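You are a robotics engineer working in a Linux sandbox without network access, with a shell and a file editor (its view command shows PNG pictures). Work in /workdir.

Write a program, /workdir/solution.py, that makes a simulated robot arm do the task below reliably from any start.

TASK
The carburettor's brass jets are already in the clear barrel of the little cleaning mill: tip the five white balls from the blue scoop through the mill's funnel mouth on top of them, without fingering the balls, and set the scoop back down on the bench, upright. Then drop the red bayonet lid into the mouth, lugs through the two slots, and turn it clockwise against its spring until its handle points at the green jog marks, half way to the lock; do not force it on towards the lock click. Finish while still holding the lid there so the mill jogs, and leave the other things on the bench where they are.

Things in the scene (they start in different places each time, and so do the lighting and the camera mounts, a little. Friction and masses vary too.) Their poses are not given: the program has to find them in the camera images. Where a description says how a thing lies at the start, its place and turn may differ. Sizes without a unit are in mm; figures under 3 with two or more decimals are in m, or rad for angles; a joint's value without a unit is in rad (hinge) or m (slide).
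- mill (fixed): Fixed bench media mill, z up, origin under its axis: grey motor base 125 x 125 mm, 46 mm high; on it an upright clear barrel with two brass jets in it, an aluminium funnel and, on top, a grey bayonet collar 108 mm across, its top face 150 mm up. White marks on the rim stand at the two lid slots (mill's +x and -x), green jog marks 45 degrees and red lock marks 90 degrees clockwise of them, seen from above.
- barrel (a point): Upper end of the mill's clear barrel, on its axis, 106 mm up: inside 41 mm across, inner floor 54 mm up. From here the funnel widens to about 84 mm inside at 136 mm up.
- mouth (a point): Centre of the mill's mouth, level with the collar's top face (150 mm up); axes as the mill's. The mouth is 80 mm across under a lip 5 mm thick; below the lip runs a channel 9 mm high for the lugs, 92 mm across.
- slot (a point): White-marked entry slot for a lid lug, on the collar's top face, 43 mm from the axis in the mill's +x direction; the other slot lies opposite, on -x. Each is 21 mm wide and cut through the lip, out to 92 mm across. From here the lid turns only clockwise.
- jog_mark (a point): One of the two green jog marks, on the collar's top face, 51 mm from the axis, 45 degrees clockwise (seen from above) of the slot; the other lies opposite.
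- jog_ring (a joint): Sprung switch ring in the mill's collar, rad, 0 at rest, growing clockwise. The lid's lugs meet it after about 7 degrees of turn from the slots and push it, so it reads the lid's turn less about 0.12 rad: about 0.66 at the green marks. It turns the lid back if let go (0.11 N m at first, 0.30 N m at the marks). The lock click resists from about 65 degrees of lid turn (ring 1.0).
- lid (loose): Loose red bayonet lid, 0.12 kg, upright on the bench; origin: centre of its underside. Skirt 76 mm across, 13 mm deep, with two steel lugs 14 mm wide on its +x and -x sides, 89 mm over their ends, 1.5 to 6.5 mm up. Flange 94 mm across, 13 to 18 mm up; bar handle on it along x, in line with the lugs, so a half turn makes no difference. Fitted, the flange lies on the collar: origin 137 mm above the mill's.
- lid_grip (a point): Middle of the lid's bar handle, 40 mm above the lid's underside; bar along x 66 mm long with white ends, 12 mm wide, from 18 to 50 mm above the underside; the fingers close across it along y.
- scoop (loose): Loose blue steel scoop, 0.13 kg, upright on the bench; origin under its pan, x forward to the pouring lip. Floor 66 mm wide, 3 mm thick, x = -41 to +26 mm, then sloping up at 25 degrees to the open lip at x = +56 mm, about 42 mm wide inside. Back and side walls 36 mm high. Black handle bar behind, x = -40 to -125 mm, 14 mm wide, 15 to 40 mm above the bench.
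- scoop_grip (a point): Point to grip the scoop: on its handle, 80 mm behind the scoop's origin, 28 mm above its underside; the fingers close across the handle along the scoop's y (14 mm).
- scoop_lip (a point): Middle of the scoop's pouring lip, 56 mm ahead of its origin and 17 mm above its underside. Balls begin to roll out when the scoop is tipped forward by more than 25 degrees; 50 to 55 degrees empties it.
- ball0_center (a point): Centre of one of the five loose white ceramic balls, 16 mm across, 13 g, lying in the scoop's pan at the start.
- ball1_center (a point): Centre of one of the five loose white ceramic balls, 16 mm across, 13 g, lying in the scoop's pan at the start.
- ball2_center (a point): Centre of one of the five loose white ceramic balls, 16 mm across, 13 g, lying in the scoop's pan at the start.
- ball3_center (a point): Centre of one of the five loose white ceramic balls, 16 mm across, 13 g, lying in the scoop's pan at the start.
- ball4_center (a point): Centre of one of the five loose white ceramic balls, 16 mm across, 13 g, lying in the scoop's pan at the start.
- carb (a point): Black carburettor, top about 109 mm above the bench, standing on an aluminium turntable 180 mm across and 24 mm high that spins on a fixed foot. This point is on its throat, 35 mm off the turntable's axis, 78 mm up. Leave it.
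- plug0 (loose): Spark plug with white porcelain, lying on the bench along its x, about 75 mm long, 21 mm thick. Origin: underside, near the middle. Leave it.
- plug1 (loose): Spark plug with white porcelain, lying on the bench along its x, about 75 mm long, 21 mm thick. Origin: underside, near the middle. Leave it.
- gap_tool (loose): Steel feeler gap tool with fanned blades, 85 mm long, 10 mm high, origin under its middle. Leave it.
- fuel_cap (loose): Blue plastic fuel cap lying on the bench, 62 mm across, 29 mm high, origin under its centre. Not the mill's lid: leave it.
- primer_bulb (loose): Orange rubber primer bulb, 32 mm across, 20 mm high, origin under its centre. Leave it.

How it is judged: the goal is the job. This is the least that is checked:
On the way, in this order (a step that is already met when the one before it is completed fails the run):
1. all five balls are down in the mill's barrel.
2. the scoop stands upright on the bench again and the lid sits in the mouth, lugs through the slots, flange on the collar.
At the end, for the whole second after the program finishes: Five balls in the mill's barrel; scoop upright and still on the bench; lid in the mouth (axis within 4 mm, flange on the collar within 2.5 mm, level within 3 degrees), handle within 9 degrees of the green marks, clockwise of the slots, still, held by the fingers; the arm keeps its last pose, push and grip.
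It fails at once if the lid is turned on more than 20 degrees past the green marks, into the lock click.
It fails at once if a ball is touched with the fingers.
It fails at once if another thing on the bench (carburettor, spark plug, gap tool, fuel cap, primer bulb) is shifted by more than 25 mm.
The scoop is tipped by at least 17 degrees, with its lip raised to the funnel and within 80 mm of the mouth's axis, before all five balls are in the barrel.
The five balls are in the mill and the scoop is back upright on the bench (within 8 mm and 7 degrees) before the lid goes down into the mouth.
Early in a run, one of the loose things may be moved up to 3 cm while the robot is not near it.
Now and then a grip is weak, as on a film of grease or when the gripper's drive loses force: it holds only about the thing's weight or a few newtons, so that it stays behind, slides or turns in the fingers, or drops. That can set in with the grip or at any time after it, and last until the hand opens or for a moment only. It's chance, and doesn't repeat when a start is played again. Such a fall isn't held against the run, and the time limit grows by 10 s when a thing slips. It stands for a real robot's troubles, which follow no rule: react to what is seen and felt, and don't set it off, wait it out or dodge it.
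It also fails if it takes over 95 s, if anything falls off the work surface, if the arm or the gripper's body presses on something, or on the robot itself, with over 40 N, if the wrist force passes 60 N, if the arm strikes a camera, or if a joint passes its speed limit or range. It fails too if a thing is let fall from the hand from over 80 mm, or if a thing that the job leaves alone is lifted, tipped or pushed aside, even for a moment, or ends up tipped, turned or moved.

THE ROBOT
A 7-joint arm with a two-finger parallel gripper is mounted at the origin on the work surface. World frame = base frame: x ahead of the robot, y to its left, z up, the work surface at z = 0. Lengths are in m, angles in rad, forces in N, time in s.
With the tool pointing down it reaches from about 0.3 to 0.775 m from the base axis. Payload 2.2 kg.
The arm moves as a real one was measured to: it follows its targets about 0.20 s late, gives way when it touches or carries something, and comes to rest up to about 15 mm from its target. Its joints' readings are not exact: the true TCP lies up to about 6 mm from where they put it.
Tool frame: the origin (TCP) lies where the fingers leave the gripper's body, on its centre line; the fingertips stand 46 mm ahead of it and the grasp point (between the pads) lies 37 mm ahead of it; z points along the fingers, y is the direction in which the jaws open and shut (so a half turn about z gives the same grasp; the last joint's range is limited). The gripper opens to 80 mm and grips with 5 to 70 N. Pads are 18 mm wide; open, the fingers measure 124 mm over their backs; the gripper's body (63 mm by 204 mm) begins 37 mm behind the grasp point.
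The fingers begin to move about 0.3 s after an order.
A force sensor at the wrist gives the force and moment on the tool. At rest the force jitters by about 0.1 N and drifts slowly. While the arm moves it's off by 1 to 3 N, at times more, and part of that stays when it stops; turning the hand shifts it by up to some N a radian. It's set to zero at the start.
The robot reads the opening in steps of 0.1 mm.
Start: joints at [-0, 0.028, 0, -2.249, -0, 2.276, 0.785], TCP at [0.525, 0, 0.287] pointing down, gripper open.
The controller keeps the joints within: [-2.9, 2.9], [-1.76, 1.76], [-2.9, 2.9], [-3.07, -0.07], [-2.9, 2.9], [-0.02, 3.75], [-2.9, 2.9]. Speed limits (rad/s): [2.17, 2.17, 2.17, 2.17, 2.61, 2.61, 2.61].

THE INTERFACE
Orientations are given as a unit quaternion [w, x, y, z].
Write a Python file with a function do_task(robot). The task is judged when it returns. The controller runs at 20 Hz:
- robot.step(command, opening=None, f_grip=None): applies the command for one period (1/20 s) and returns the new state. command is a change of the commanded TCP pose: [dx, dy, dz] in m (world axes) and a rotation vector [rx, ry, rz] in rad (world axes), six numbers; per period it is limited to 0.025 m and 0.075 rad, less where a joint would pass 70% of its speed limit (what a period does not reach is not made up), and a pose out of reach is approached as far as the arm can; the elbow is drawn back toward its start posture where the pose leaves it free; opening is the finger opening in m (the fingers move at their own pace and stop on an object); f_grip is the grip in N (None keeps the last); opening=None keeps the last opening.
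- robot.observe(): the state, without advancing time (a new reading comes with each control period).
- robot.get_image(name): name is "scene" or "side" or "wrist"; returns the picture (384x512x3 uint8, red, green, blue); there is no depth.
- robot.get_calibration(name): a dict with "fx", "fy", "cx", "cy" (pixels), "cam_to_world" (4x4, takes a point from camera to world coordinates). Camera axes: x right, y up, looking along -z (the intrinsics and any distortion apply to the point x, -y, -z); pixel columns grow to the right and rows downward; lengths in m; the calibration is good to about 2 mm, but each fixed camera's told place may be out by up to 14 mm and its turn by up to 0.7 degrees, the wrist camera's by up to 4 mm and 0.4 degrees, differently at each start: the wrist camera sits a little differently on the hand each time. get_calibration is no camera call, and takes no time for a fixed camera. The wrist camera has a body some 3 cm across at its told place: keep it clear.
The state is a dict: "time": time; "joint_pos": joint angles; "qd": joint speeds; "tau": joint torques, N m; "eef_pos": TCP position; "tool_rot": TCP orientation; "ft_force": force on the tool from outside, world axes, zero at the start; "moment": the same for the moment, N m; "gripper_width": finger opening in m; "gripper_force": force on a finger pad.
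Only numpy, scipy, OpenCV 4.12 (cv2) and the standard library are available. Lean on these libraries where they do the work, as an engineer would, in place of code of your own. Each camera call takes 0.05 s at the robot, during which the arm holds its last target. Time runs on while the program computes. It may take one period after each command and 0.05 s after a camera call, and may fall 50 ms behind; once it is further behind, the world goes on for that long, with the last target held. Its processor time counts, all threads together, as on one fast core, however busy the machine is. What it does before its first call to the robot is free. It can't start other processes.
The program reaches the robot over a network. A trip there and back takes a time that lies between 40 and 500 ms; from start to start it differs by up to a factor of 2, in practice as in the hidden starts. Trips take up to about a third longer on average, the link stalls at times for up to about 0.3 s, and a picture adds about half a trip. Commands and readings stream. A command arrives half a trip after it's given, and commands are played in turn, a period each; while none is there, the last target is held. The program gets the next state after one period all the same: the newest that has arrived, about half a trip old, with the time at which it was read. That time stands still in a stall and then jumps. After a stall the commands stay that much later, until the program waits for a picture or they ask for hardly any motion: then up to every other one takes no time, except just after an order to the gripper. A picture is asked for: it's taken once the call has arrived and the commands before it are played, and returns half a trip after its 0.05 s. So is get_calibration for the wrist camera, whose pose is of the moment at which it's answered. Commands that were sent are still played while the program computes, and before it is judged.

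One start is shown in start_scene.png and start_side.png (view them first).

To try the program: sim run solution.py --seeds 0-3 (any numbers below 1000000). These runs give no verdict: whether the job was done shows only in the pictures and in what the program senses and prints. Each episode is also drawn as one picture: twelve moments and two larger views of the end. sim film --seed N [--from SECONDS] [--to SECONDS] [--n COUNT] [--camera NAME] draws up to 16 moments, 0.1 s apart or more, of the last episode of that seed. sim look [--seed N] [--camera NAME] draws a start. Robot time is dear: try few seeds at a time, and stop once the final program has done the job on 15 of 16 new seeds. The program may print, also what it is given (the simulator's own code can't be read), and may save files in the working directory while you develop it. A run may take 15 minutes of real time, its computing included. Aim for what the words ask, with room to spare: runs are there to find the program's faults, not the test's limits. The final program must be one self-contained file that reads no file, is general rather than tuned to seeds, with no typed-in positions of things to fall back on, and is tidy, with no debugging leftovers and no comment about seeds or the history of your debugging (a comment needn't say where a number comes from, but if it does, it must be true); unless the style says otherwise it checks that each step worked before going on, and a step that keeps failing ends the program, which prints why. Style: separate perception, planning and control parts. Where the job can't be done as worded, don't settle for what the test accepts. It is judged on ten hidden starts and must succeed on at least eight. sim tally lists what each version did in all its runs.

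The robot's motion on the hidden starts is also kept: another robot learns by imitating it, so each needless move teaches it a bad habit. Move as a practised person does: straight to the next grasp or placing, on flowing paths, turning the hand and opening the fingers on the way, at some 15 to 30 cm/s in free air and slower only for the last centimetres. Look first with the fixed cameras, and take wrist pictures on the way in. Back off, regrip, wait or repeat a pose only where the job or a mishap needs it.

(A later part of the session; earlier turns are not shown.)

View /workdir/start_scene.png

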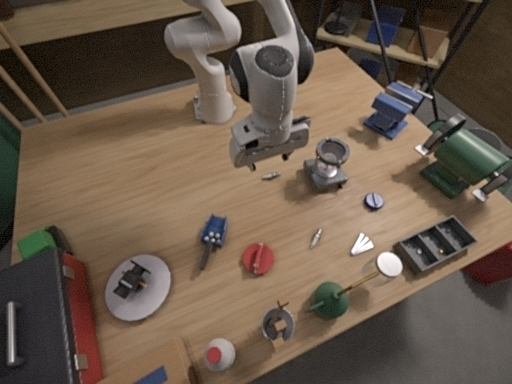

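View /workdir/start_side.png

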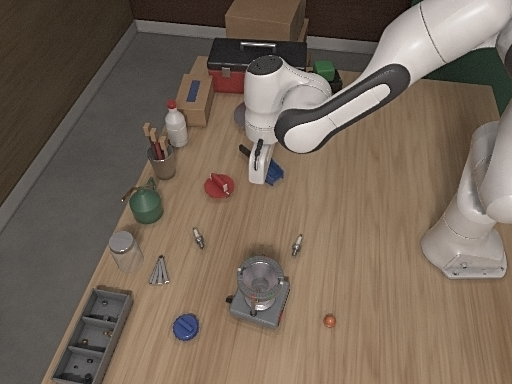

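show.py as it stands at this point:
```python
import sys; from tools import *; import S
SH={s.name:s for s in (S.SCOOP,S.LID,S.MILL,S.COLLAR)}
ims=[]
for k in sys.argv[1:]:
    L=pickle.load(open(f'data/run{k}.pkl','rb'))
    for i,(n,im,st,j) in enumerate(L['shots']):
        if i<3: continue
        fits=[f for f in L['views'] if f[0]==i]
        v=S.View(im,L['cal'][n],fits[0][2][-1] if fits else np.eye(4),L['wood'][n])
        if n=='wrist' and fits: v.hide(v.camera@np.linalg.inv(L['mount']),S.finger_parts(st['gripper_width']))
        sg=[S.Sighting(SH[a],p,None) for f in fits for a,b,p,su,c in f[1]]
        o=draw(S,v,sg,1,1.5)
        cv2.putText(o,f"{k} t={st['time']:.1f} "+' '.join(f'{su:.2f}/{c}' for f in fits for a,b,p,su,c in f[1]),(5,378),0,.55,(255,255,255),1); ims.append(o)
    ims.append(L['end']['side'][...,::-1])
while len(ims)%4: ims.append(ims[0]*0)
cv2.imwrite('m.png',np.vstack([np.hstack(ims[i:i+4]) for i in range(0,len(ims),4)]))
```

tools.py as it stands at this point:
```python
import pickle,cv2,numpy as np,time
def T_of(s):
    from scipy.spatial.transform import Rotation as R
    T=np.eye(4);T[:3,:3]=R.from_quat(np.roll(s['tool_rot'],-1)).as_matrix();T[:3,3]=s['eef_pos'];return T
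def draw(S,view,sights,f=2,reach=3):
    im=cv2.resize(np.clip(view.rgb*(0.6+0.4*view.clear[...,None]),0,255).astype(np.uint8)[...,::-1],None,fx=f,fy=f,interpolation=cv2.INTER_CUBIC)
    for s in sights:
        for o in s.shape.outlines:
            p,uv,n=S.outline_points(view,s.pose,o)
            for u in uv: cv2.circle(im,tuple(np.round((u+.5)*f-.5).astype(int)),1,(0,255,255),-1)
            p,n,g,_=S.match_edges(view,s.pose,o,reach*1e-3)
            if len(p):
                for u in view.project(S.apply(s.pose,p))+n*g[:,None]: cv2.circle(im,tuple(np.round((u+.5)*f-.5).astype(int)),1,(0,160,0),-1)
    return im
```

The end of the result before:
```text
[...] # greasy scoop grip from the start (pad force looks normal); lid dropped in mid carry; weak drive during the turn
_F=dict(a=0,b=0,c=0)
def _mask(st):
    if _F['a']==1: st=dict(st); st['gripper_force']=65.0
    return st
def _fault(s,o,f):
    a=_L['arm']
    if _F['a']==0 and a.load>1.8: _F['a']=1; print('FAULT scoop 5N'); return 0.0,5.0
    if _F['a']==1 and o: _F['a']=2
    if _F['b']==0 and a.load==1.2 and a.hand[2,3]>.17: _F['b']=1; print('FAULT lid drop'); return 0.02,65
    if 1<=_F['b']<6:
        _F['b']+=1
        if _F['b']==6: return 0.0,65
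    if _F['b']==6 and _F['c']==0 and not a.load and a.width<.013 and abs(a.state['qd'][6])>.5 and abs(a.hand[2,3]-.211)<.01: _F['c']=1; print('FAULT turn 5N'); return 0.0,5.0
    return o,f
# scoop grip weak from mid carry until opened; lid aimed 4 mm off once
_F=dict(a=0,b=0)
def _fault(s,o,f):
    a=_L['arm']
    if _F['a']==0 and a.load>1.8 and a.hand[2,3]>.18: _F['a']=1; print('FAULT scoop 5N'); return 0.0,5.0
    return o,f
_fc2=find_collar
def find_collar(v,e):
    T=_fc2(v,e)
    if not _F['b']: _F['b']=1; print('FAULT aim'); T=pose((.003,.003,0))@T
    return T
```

```bash
cd /workdir && cat plot.py; python3 plot.py 26 0 7; cp m.png m1.png; python3 show.py 24 25 26
```

View /workdir/m1.png

View /workdir/m.png

```text
import sys; from tools import *; import S
def panel(t,ys,lim,title,W=1800,H=170):
    im=np.full((H,W,3),255,np.uint8); X=lambda x:((x-t0)/(t1-t0)*W)
    for s in np.arange(np.ceil(t0),t1): cv2.line(im,(int(X(s)),0),(int(X(s)),H),(225,225,225)); cv2.putText(im,str(int(s)),(int(X(s)),H-3),0,.35,(0,0,0))
    Y=lambda y:(H*(lim[1]-y)/(lim[1]-lim[0])); cv2.line(im,(0,int(Y(0))),(W,int(Y(0))),(150,150,150))
    for y,c in zip(np.array(ys).T,[(0,0,220),(0,160,0),(220,0,0),(0,0,0)]): cv2.polylines(im,[np.c_[X(t),Y(y).clip(-5,H+5)].astype(np.int32)],False,c,1,cv2.LINE_AA)
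    cv2.putText(im,f'{title} {lim}',(3,13),0,.5,(0,0,0)); im[-1]=0; return im
L=pickle.load(open(f'data/run{sys.argv[1]}.pkl','rb')); G=L['log']
t=np.array([g[0]['time'] for g in G]); t0,t1=(float(sys.argv[2]),float(sys.argv[3])) if len(sys.argv)>2 else (0,t[-1])
K=[S.kinematics(g[0]['joint_pos']) for g in G]
P=[panel(t,[k[0][:3,3]*1e3-[500,0,0] for k in K],(-300,350),'pos'),
 panel(t,[[np.linalg.norm((k[1]@g[0]['qd'])[:3])*100,np.linalg.norm((k[1]@g[0]['qd'])[3:])*20] for k,g in zip(K,G)],(0,40),'speed cm/s, 20*rad/s'),
 panel(t,[S.difference(k[0],g[1])[:3]*1e3 for k,g in zip(K,G)],(-10,10),'hand-goal mm'),
 panel(t,[g[2][:3]*1e3 for g in G],(-8,8),'trim'),panel(t,[g[3][:3]*1e3 for g in G],(-20,20),'lead'),
 panel(t,[g[0]['ft_force'] for g in G],(-8,8),'force'),
 panel(t,[k[0][:3,:3].T@(g[0]['moment']-MH*np.cross(k[0][:3,2],[0,0,1])) for k,g in zip(K,G) for MH in [-1.537]],(-.4,.4),'moment tool, less hand'),
 panel(t,[[g[0]['gripper_width']*1e3,g[0]['gripper_force']] for g in G],(0,85),'width, grip')]
cv2.imwrite('m.png',np.vstack(P))
```

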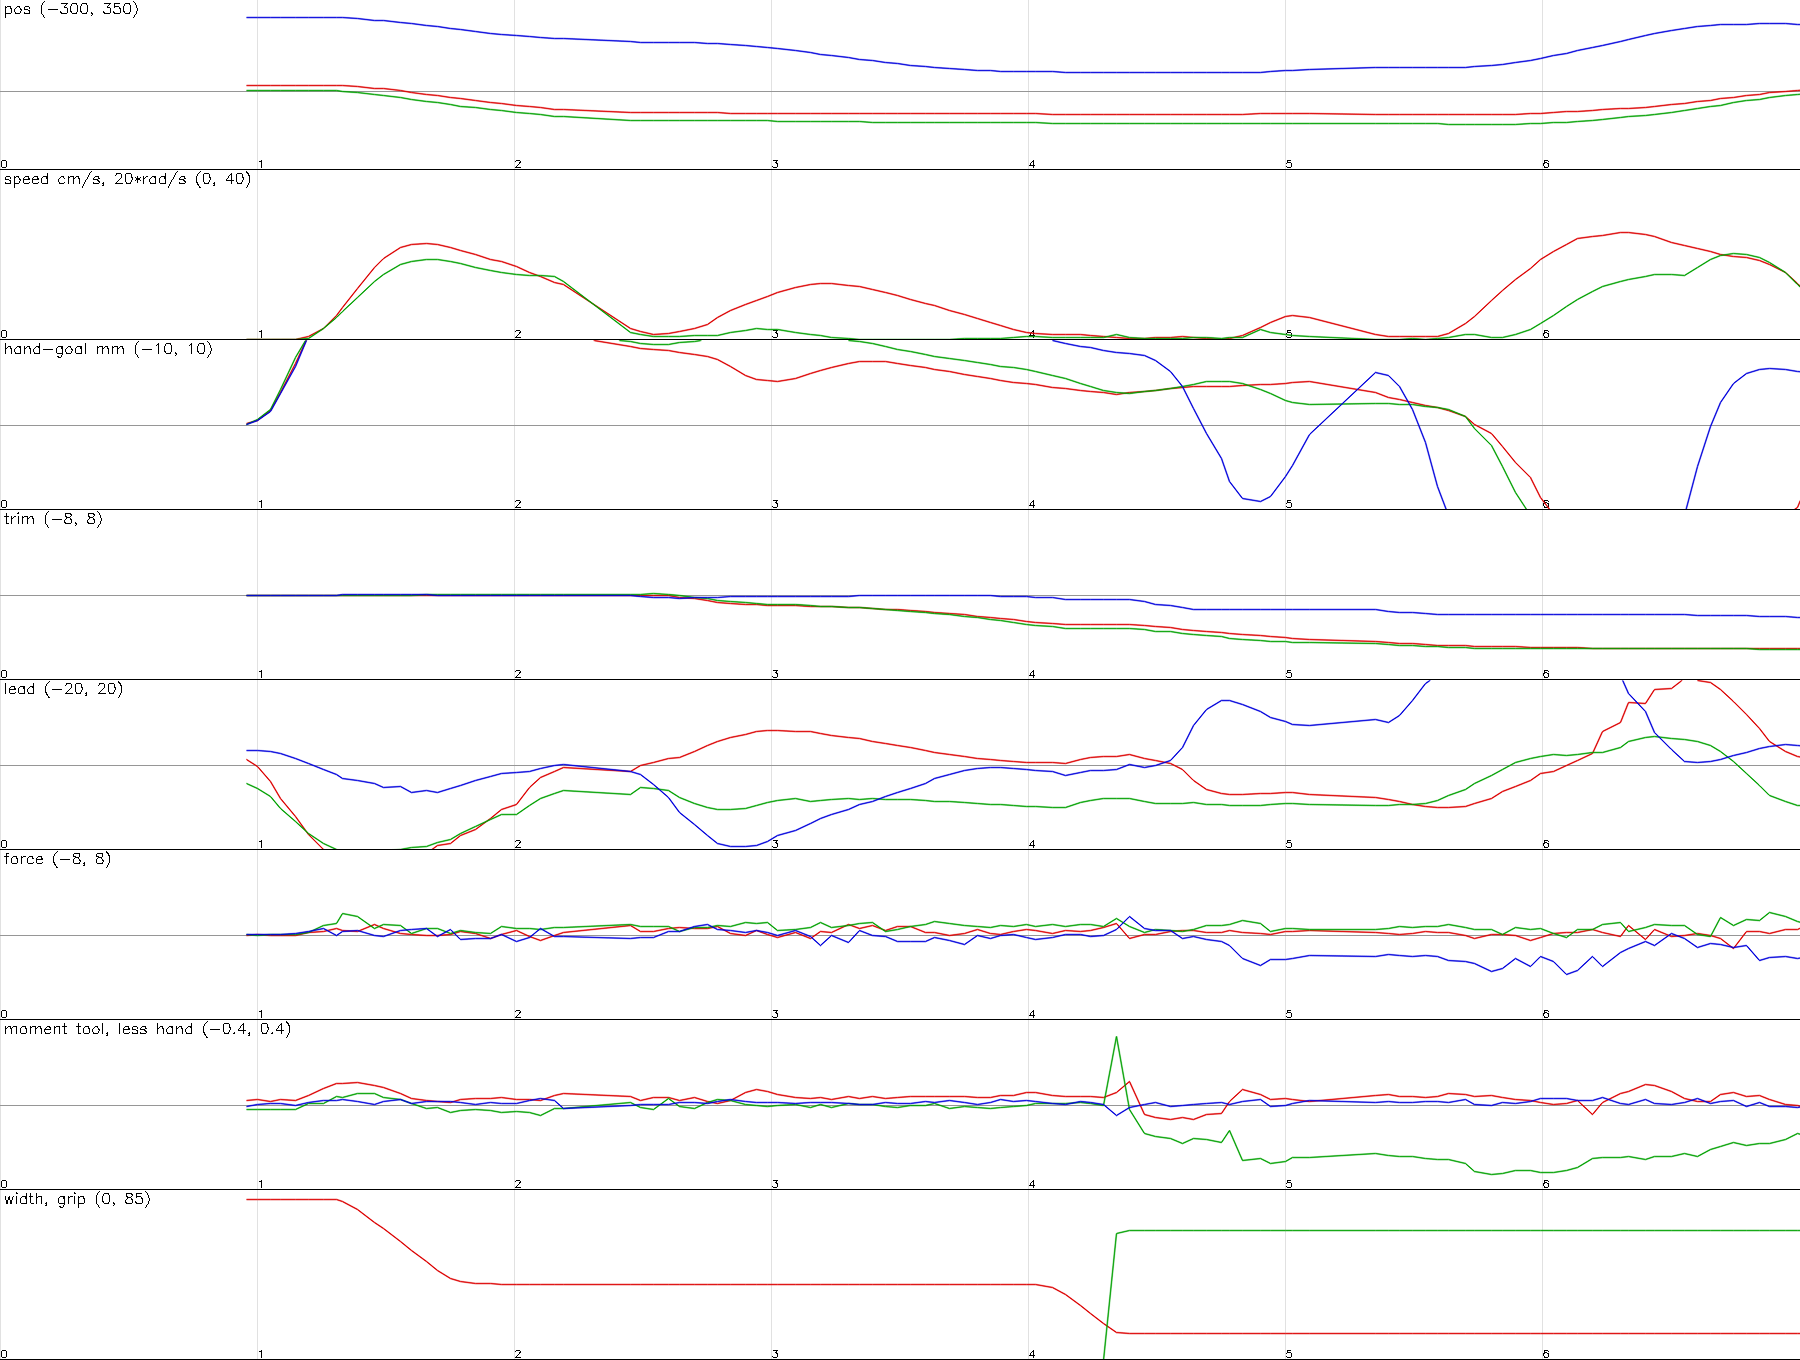

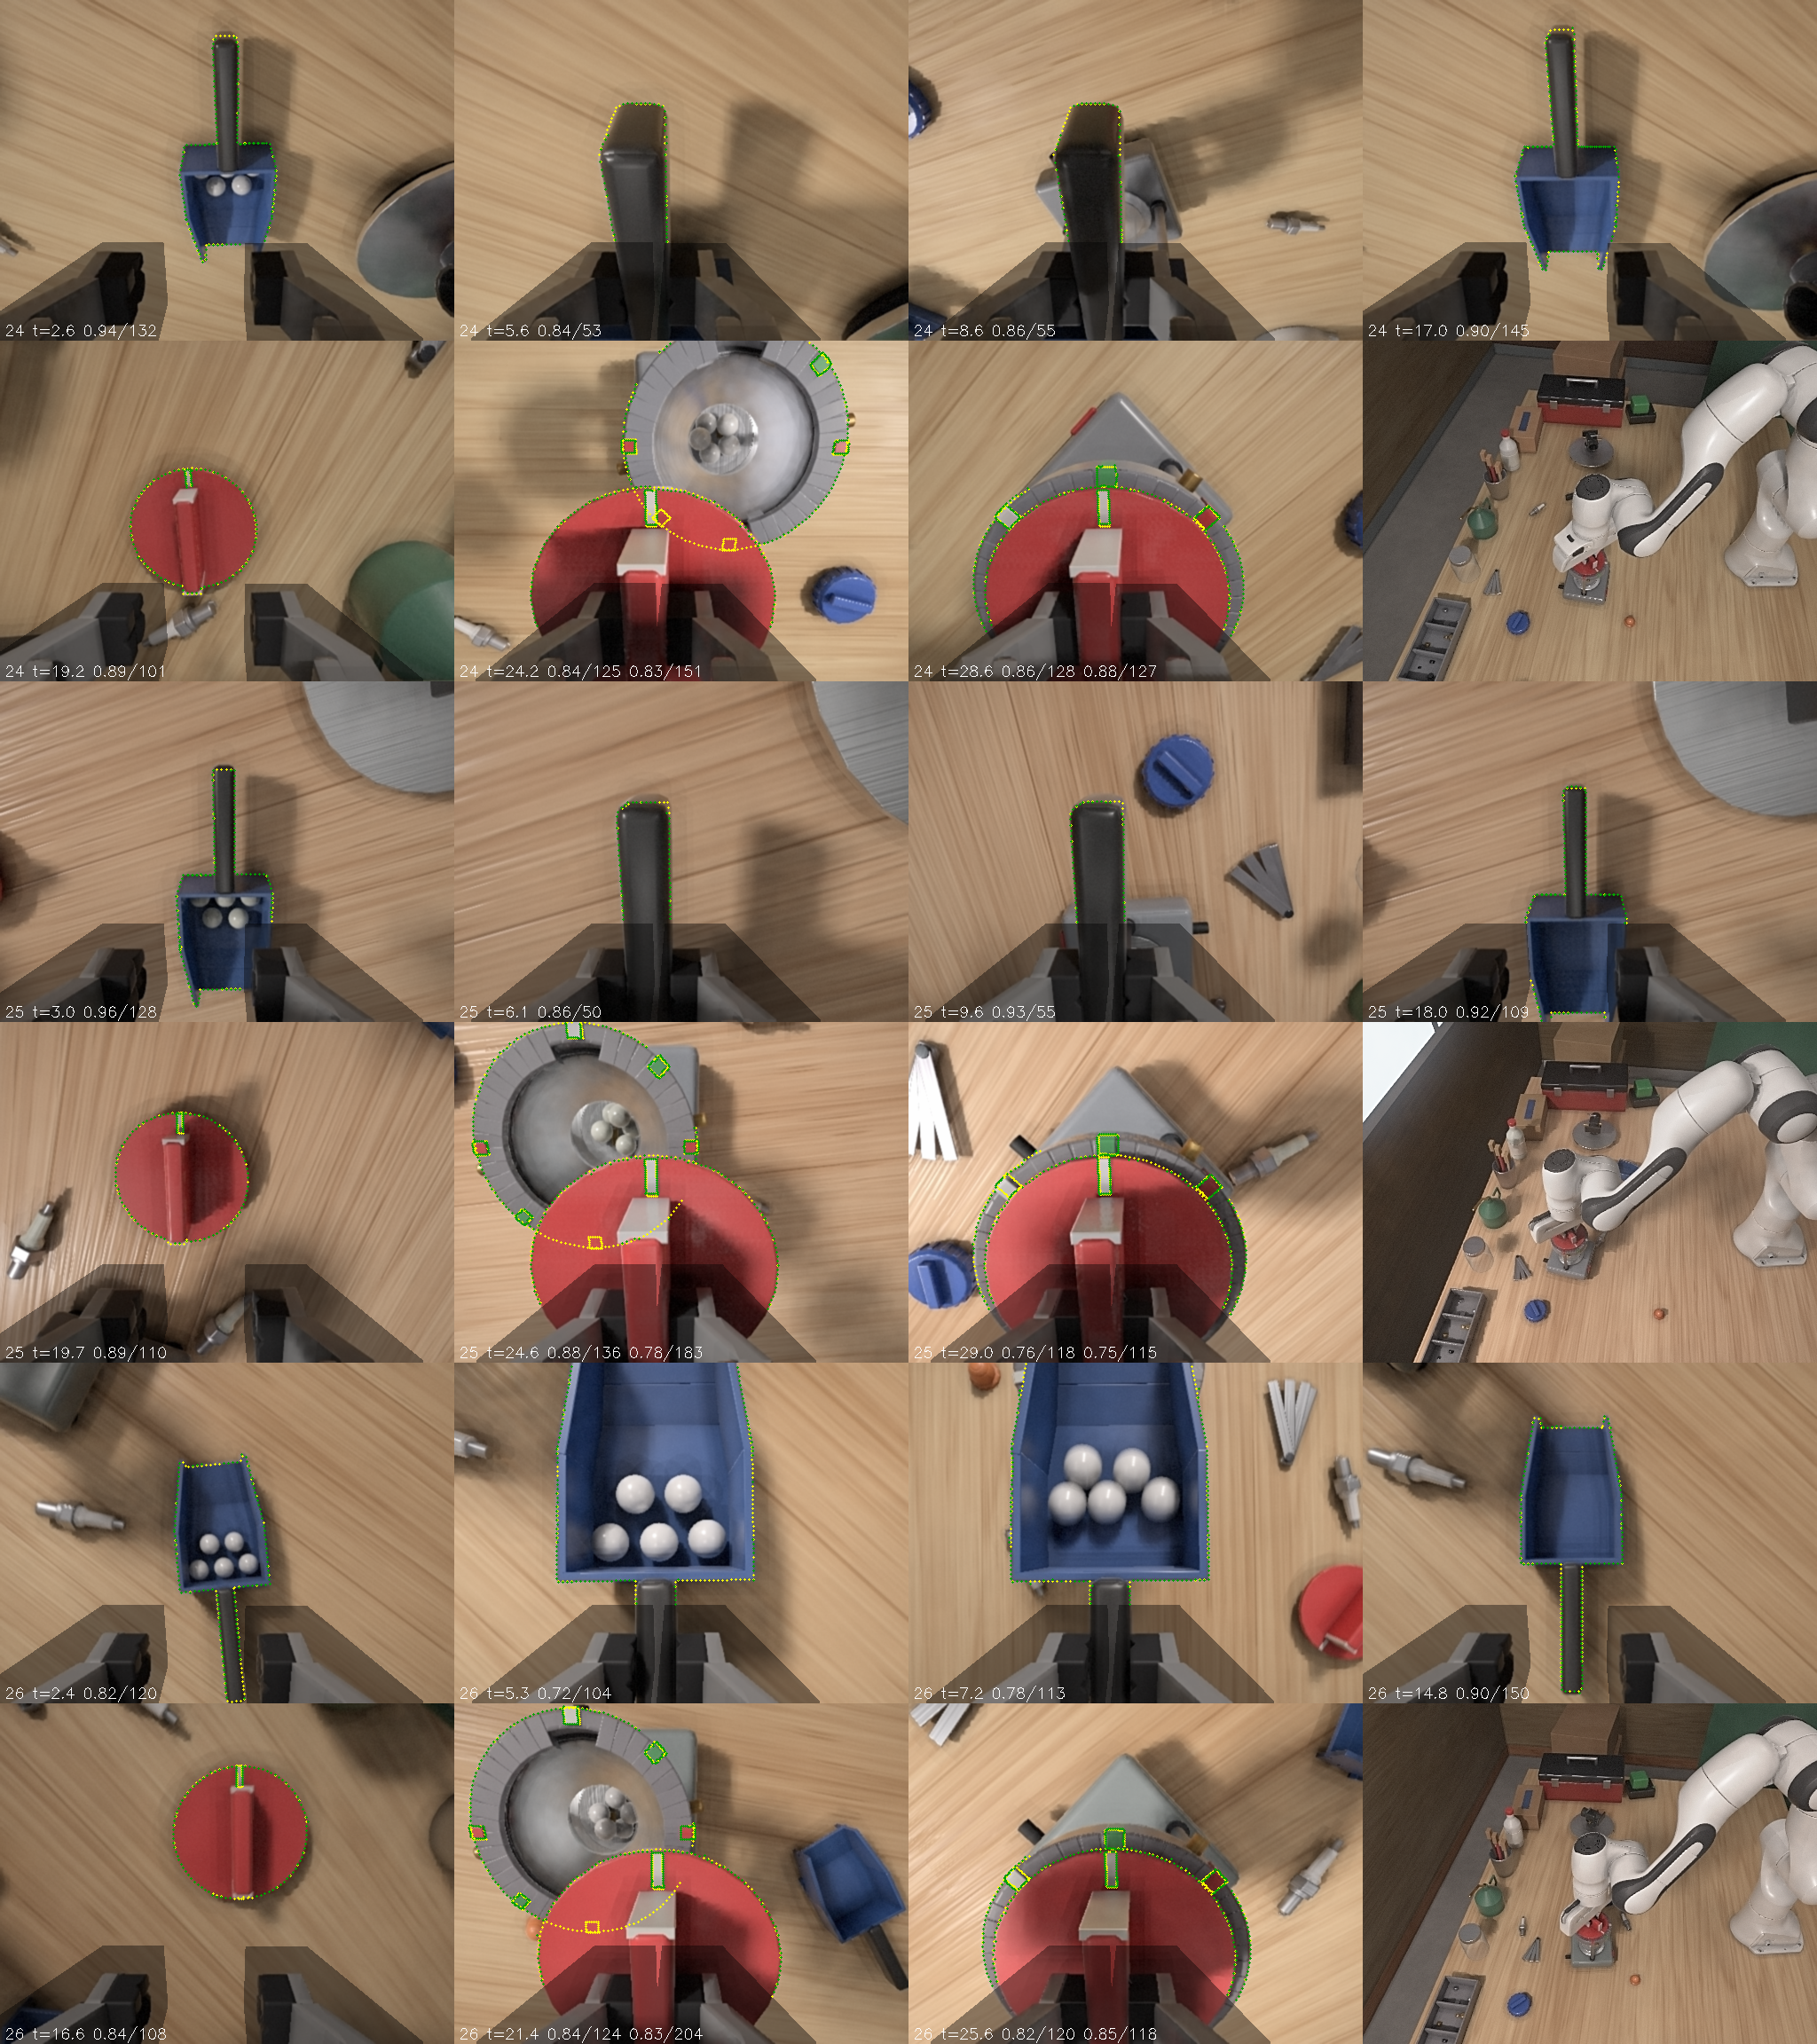

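```bash
cd /workdir && cat > t20.py <<'P'
import sys; from tools import *; import S
np.set_printoptions(precision=2,suppress=True,linewidth=200)
L=pickle.load(open('data/run26.pkl','rb')); G=L['log']
lim=np.array([2.17]*4+[2.61]*3)
prev=None
for g in G[:34]:
    h,J,_=S.kinematics(g[0]['joint_pos'])
    qd=np.array(g[0]['qd'])
    print('%.2f'%g[0]['time'], qd/lim, (np.linalg.pinv(J)@J@qd)/lim, g[3]*[1e3,1e3,1e3,57,57,57])
for k in range(27):
    try: L=pickle.load(open(f'data/run{k}.pkl','rb'))
    except: continue
    Q=np.abs(np.array([g[0]['qd'] for g in L['log']]))/lim; T=np.array([g[0]['time'] for g in L['log']])
    tr=np.array([g[2] for g in L['log']])
    print(k,Q.max(0),'%.1f'%T[Q.max(1).argmax()], np.abs(tr).max(0)*[1e3,1e3,1e3,57,57,57])
P
python3 t20.py
```

```text
0.96 [ 0.  0. -0.  0.  0. -0. -0.] [-0.  0. -0.  0.  0. -0. -0.] [ 1.21 -4.25  3.38 -0.93 -0.76  1.73]
1.00 [-0.  0.  0.  0.  0.  0. -0.] [ 0.  0.  0.  0.  0.  0. -0.] [-0.46 -5.44  3.4  -0.81 -1.07  2.1 ]
1.05 [-0.  0.  0.  0. -0.  0. -0.] [ 0.  0.  0.  0. -0.  0. -0.] [-3.85 -7.43  3.25 -0.6  -1.49  2.51]
1.09 [-0.  0. -0.  0. -0.  0.  0.] [-0.  0. -0.  0. -0.  0.  0.] [ -7.91 -10.21   2.68  -0.23  -1.89   3.01]
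1.15 [ 0.  0.  0. -0. -0. -0.  0.] [ 0.  0.  0. -0. -0. -0.  0.] [-12.23 -13.22   1.6    0.05  -2.31   3.72]
1.20 [-0.    0.   -0.   -0.01 -0.    0.   -0.  ] [-0.    0.   -0.   -0.01 -0.    0.   -0.  ] [-16.4  -16.07   0.25   0.29  -2.75   4.59]
1.26 [-0.   -0.01 -0.01 -0.04  0.    0.04 -0.06] [-0.01 -0.01 -0.01 -0.04 -0.    0.04 -0.06] [-19.9  -18.37  -1.09   0.51  -3.2    5.51]
1.31 [-0.01 -0.02 -0.02 -0.09  0.    0.09 -0.13] [-0.02 -0.02 -0.02 -0.09  0.    0.09 -0.13] [-22.28 -19.9   -2.23   0.68  -3.6    6.37]
1.33 [-0.02 -0.04 -0.03 -0.12  0.02  0.12 -0.17] [-0.03 -0.04 -0.02 -0.12  0.02  0.12 -0.17] [-23.41 -20.6   -3.13   0.82  -3.93   7.08]
1.39 [-0.03 -0.06 -0.05 -0.19  0.06  0.17 -0.28] [-0.04 -0.06 -0.04 -0.19  0.06  0.17 -0.28] [-23.9  -20.67  -3.57   0.91  -4.17   7.61]
1.46 [-0.05 -0.08 -0.07 -0.25  0.1   0.23 -0.41] [-0.06 -0.08 -0.05 -0.25  0.1   0.23 -0.41] [-23.05 -20.48  -4.4    0.94  -4.31   8.01]
1.49 [-0.05 -0.09 -0.08 -0.28  0.13  0.25 -0.47] [-0.07 -0.09 -0.06 -0.28  0.13  0.25 -0.47] [-21.9  -20.13  -5.27   0.91  -4.41   8.31]
1.56 [-0.05 -0.09 -0.1  -0.3   0.17  0.28 -0.57] [-0.07 -0.09 -0.08 -0.3   0.17  0.28 -0.57] [-22.46 -19.92  -5.     0.89  -4.53   8.5 ]
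1.60 [-0.04 -0.09 -0.11 -0.31  0.2   0.29 -0.61] [-0.07 -0.09 -0.09 -0.31  0.2   0.29 -0.61] [-20.26 -19.42  -6.4    0.8   -4.54   8.72]
1.66 [-0.03 -0.07 -0.12 -0.3   0.24  0.28 -0.66] [-0.06 -0.07 -0.09 -0.3   0.24  0.28 -0.66] [-20.78 -19.19  -5.97   0.72  -4.64   8.82]
1.70 [-0.02 -0.06 -0.12 -0.28  0.26  0.27 -0.67] [-0.05 -0.06 -0.09 -0.28  0.26  0.27 -0.67] [-18.91 -18.25  -6.44   0.6   -4.59   8.82]
1.75 [-0.01 -0.04 -0.13 -0.26  0.29  0.25 -0.69] [-0.04 -0.04 -0.1  -0.26  0.29  0.25 -0.69] [-18.46 -17.42  -5.46   0.47  -4.54   8.62]
1.79 [-0.   -0.03 -0.12 -0.24  0.31  0.23 -0.69] [-0.03 -0.03 -0.1  -0.24  0.31  0.23 -0.69] [-16.63 -16.01  -4.77   0.32  -4.41   8.34]
1.85 [-0.   -0.01 -0.11 -0.21  0.33  0.21 -0.7 ] [-0.02 -0.01 -0.1  -0.21  0.33  0.21 -0.7 ] [-15.08 -14.57  -3.54   0.18  -4.3    8.  ]
1.91 [ 0.    0.   -0.11 -0.18  0.35  0.17 -0.7 ] [-0.01  0.   -0.1  -0.18  0.35  0.17 -0.7 ] [-12.54 -12.85  -2.67   0.01  -4.2    7.7 ]
1.95 [ 0.    0.   -0.1  -0.16  0.36  0.15 -0.7 ] [-0.01  0.   -0.1  -0.16  0.36  0.15 -0.7 ] [-10.41 -11.71  -1.92  -0.17  -4.19   7.49]
2.01 [ 0.01  0.   -0.11 -0.14  0.38  0.12 -0.71] [-0.01  0.   -0.1  -0.14  0.38  0.12 -0.71] [ -9.38 -11.71  -1.88  -0.34  -4.27   7.38]
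2.06 [ 0.02 -0.   -0.11 -0.12  0.39  0.09 -0.7 ] [-0.    0.   -0.09 -0.12  0.39  0.09 -0.71] [-5.28 -9.59 -1.54 -0.62 -3.78  6.41]
2.10 [ 0.02 -0.   -0.11 -0.1   0.39  0.07 -0.7 ] [ 0.   -0.   -0.09 -0.1   0.4   0.07 -0.7 ] [-3.03 -7.98 -0.72 -0.88 -3.29  5.36]
2.16 [ 0.03  0.   -0.11 -0.08  0.4   0.05 -0.7 ] [ 0.    0.   -0.09 -0.08  0.4   0.05 -0.7 ] [-1.61 -6.71 -0.07 -1.09 -2.82  4.39]
2.19 [ 0.02  0.01 -0.1  -0.07  0.38  0.04 -0.66] [ 0.    0.01 -0.09 -0.07  0.39  0.04 -0.67] [-0.61 -6.06  0.04 -1.32 -2.38  3.58]
2.45 [ 0.    0.03  0.    0.    0.02  0.02 -0.06] [ 0.    0.03 -0.    0.    0.02  0.02 -0.06] [-1.51 -6.83 -1.56 -1.78 -1.26  1.98]
2.49 [ 0.    0.02 -0.    0.    0.01  0.01 -0.04] [ 0.    0.02 -0.    0.    0.01  0.01 -0.04] [-0.16 -5.34 -2.14 -1.87 -1.16  1.99]
2.54 [-0.    0.01  0.   -0.    0.    0.01 -0.02] [ 0.    0.01 -0.   -0.    0.    0.01 -0.02] [ 0.56 -5.51 -4.59 -1.95 -0.96  2.01]
2.60 [-0.    0.02  0.   -0.   -0.    0.02 -0.  ] [-0.    0.02 -0.   -0.   -0.    0.02 -0.  ] [ 1.63 -5.93 -7.62 -2.01 -0.78  2.15]
2.64 [ 0.    0.02  0.   -0.   -0.    0.02 -0.  ] [ 0.    0.02  0.   -0.   -0.    0.02 -0.  ] [  1.87  -7.74 -11.14  -1.97  -0.85   2.79]
2.70 [ 0.    0.03 -0.    0.    0.    0.02 -0.  ] [ 0.    0.03  0.    0.    0.    0.02 -0.  ] [  3.15  -8.97 -14.07  -1.92  -0.88   3.25]
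2.75 [ 0.    0.04  0.    0.    0.02  0.02 -0.03] [ 0.    0.04  0.    0.    0.02  0.02 -0.03] [  4.56  -9.91 -16.63  -1.85  -0.97   3.66]
2.79 [-0.    0.06  0.01 -0.    0.08  0.03 -0.09] [ 0.    0.06  0.   -0.    0.08  0.03 -0.09] [  5.59 -10.37 -18.38  -1.78  -1.09   3.9 ]
0 [0.18 0.38 0.15 0.56 0.65 0.54 0.59] 11.6 [7.89 3.46 3.32 1.05 1.62 0.97]
1 [0.3  0.34 0.23 0.45 0.44 0.47 0.67] 2.4 [0.71 1.21 0.78 0.16 0.17 0.21]
2 [0.67 0.37 0.53 0.43 0.69 0.49 0.68] 6.8 [3.28 6.   2.73 0.52 0.4  1.03]
3 [0.14 0.32 0.12 0.4  0.57 0.45 0.55] 12.3 [0.96 0.87 0.5  0.25 0.17 0.09]
4 [0.26 0.3  0.12 0.26 0.45 0.24 0.63] 2.0 [0.59 0.69 0.95 0.18 0.12 0.17]
5 [0.17 0.32 0.12 0.45 0.56 0.39 0.69] 2.3 [4.92 2.05 3.96 0.95 0.68 0.89]
6 [0.26 0.35 0.12 0.4  0.45 0.21 0.7 ] 2.2 [0.65 0.82 0.73 0.15 0.1  0.35]
7 [0.28 0.29 0.11 0.35 0.47 0.33 0.57] 17.3 [1.16 0.67 0.45 0.31 0.23 0.22]
8 [0.17 0.34 0.12 0.28 0.3  0.35 0.41] 22.5 [0.44 0.38 0.72 0.13 0.07 0.14]
9 [0.17 0.35 0.16 0.39 0.22 0.4  0.27] 12.9 [0.86 1.03 0.76 0.21 0.14 0.09]
11 [0.13 0.27 0.14 0.3  0.57 0.31 0.55] 12.4 [1.01 1.54 0.34 0.36 0.23 0.2 ]
12 [0.19 0.26 0.1  0.27 0.44 0.18 0.6 ] 2.1 [0.65 0.39 0.62 0.18 0.1  0.1 ]
13 [0.21 0.26 0.12 0.19 0.41 0.2  0.68] 2.3 [0.85 3.27 1.31 0.19 0.21 0.84]
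14 [0.17 0.27 0.11 0.19 0.37 0.29 0.52] 2.3 [0.5  0.39 0.81 0.23 0.11 0.08]
15 [0.19 0.26 0.11 0.2  0.43 0.26 0.5 ] 2.4 [0.85 0.88 0.86 0.16 0.12 0.16]
16 [0.13 0.34 0.11 0.34 0.25 0.38 0.45] 30.6 [0.89 0.97 0.73 0.16 0.13 0.2 ]
17 [0.17 0.37 0.16 0.33 0.33 0.33 0.36] 18.2 [0.71 0.95 1.93 0.38 0.25 0.08]
19 [0.15 0.27 0.18 0.34 0.43 0.23 0.49] 2.4 [1.66 4.09 0.84 0.24 0.23 0.24]
24 [0.13 0.32 0.1  0.46 0.53 0.45 0.49] 10.7 [0.91 2.27 0.59 0.38 0.31 0.17]
25 [0.26 0.27 0.17 0.22 0.49 0.2  0.55] 19.1 [0.9  0.84 0.8  0.22 0.09 0.23]
26 [0.14 0.4  0.14 0.57 0.5  0.29 0.71] 2.0 [7.91 8.81 7.9  0.72 1.02 3.74]
```

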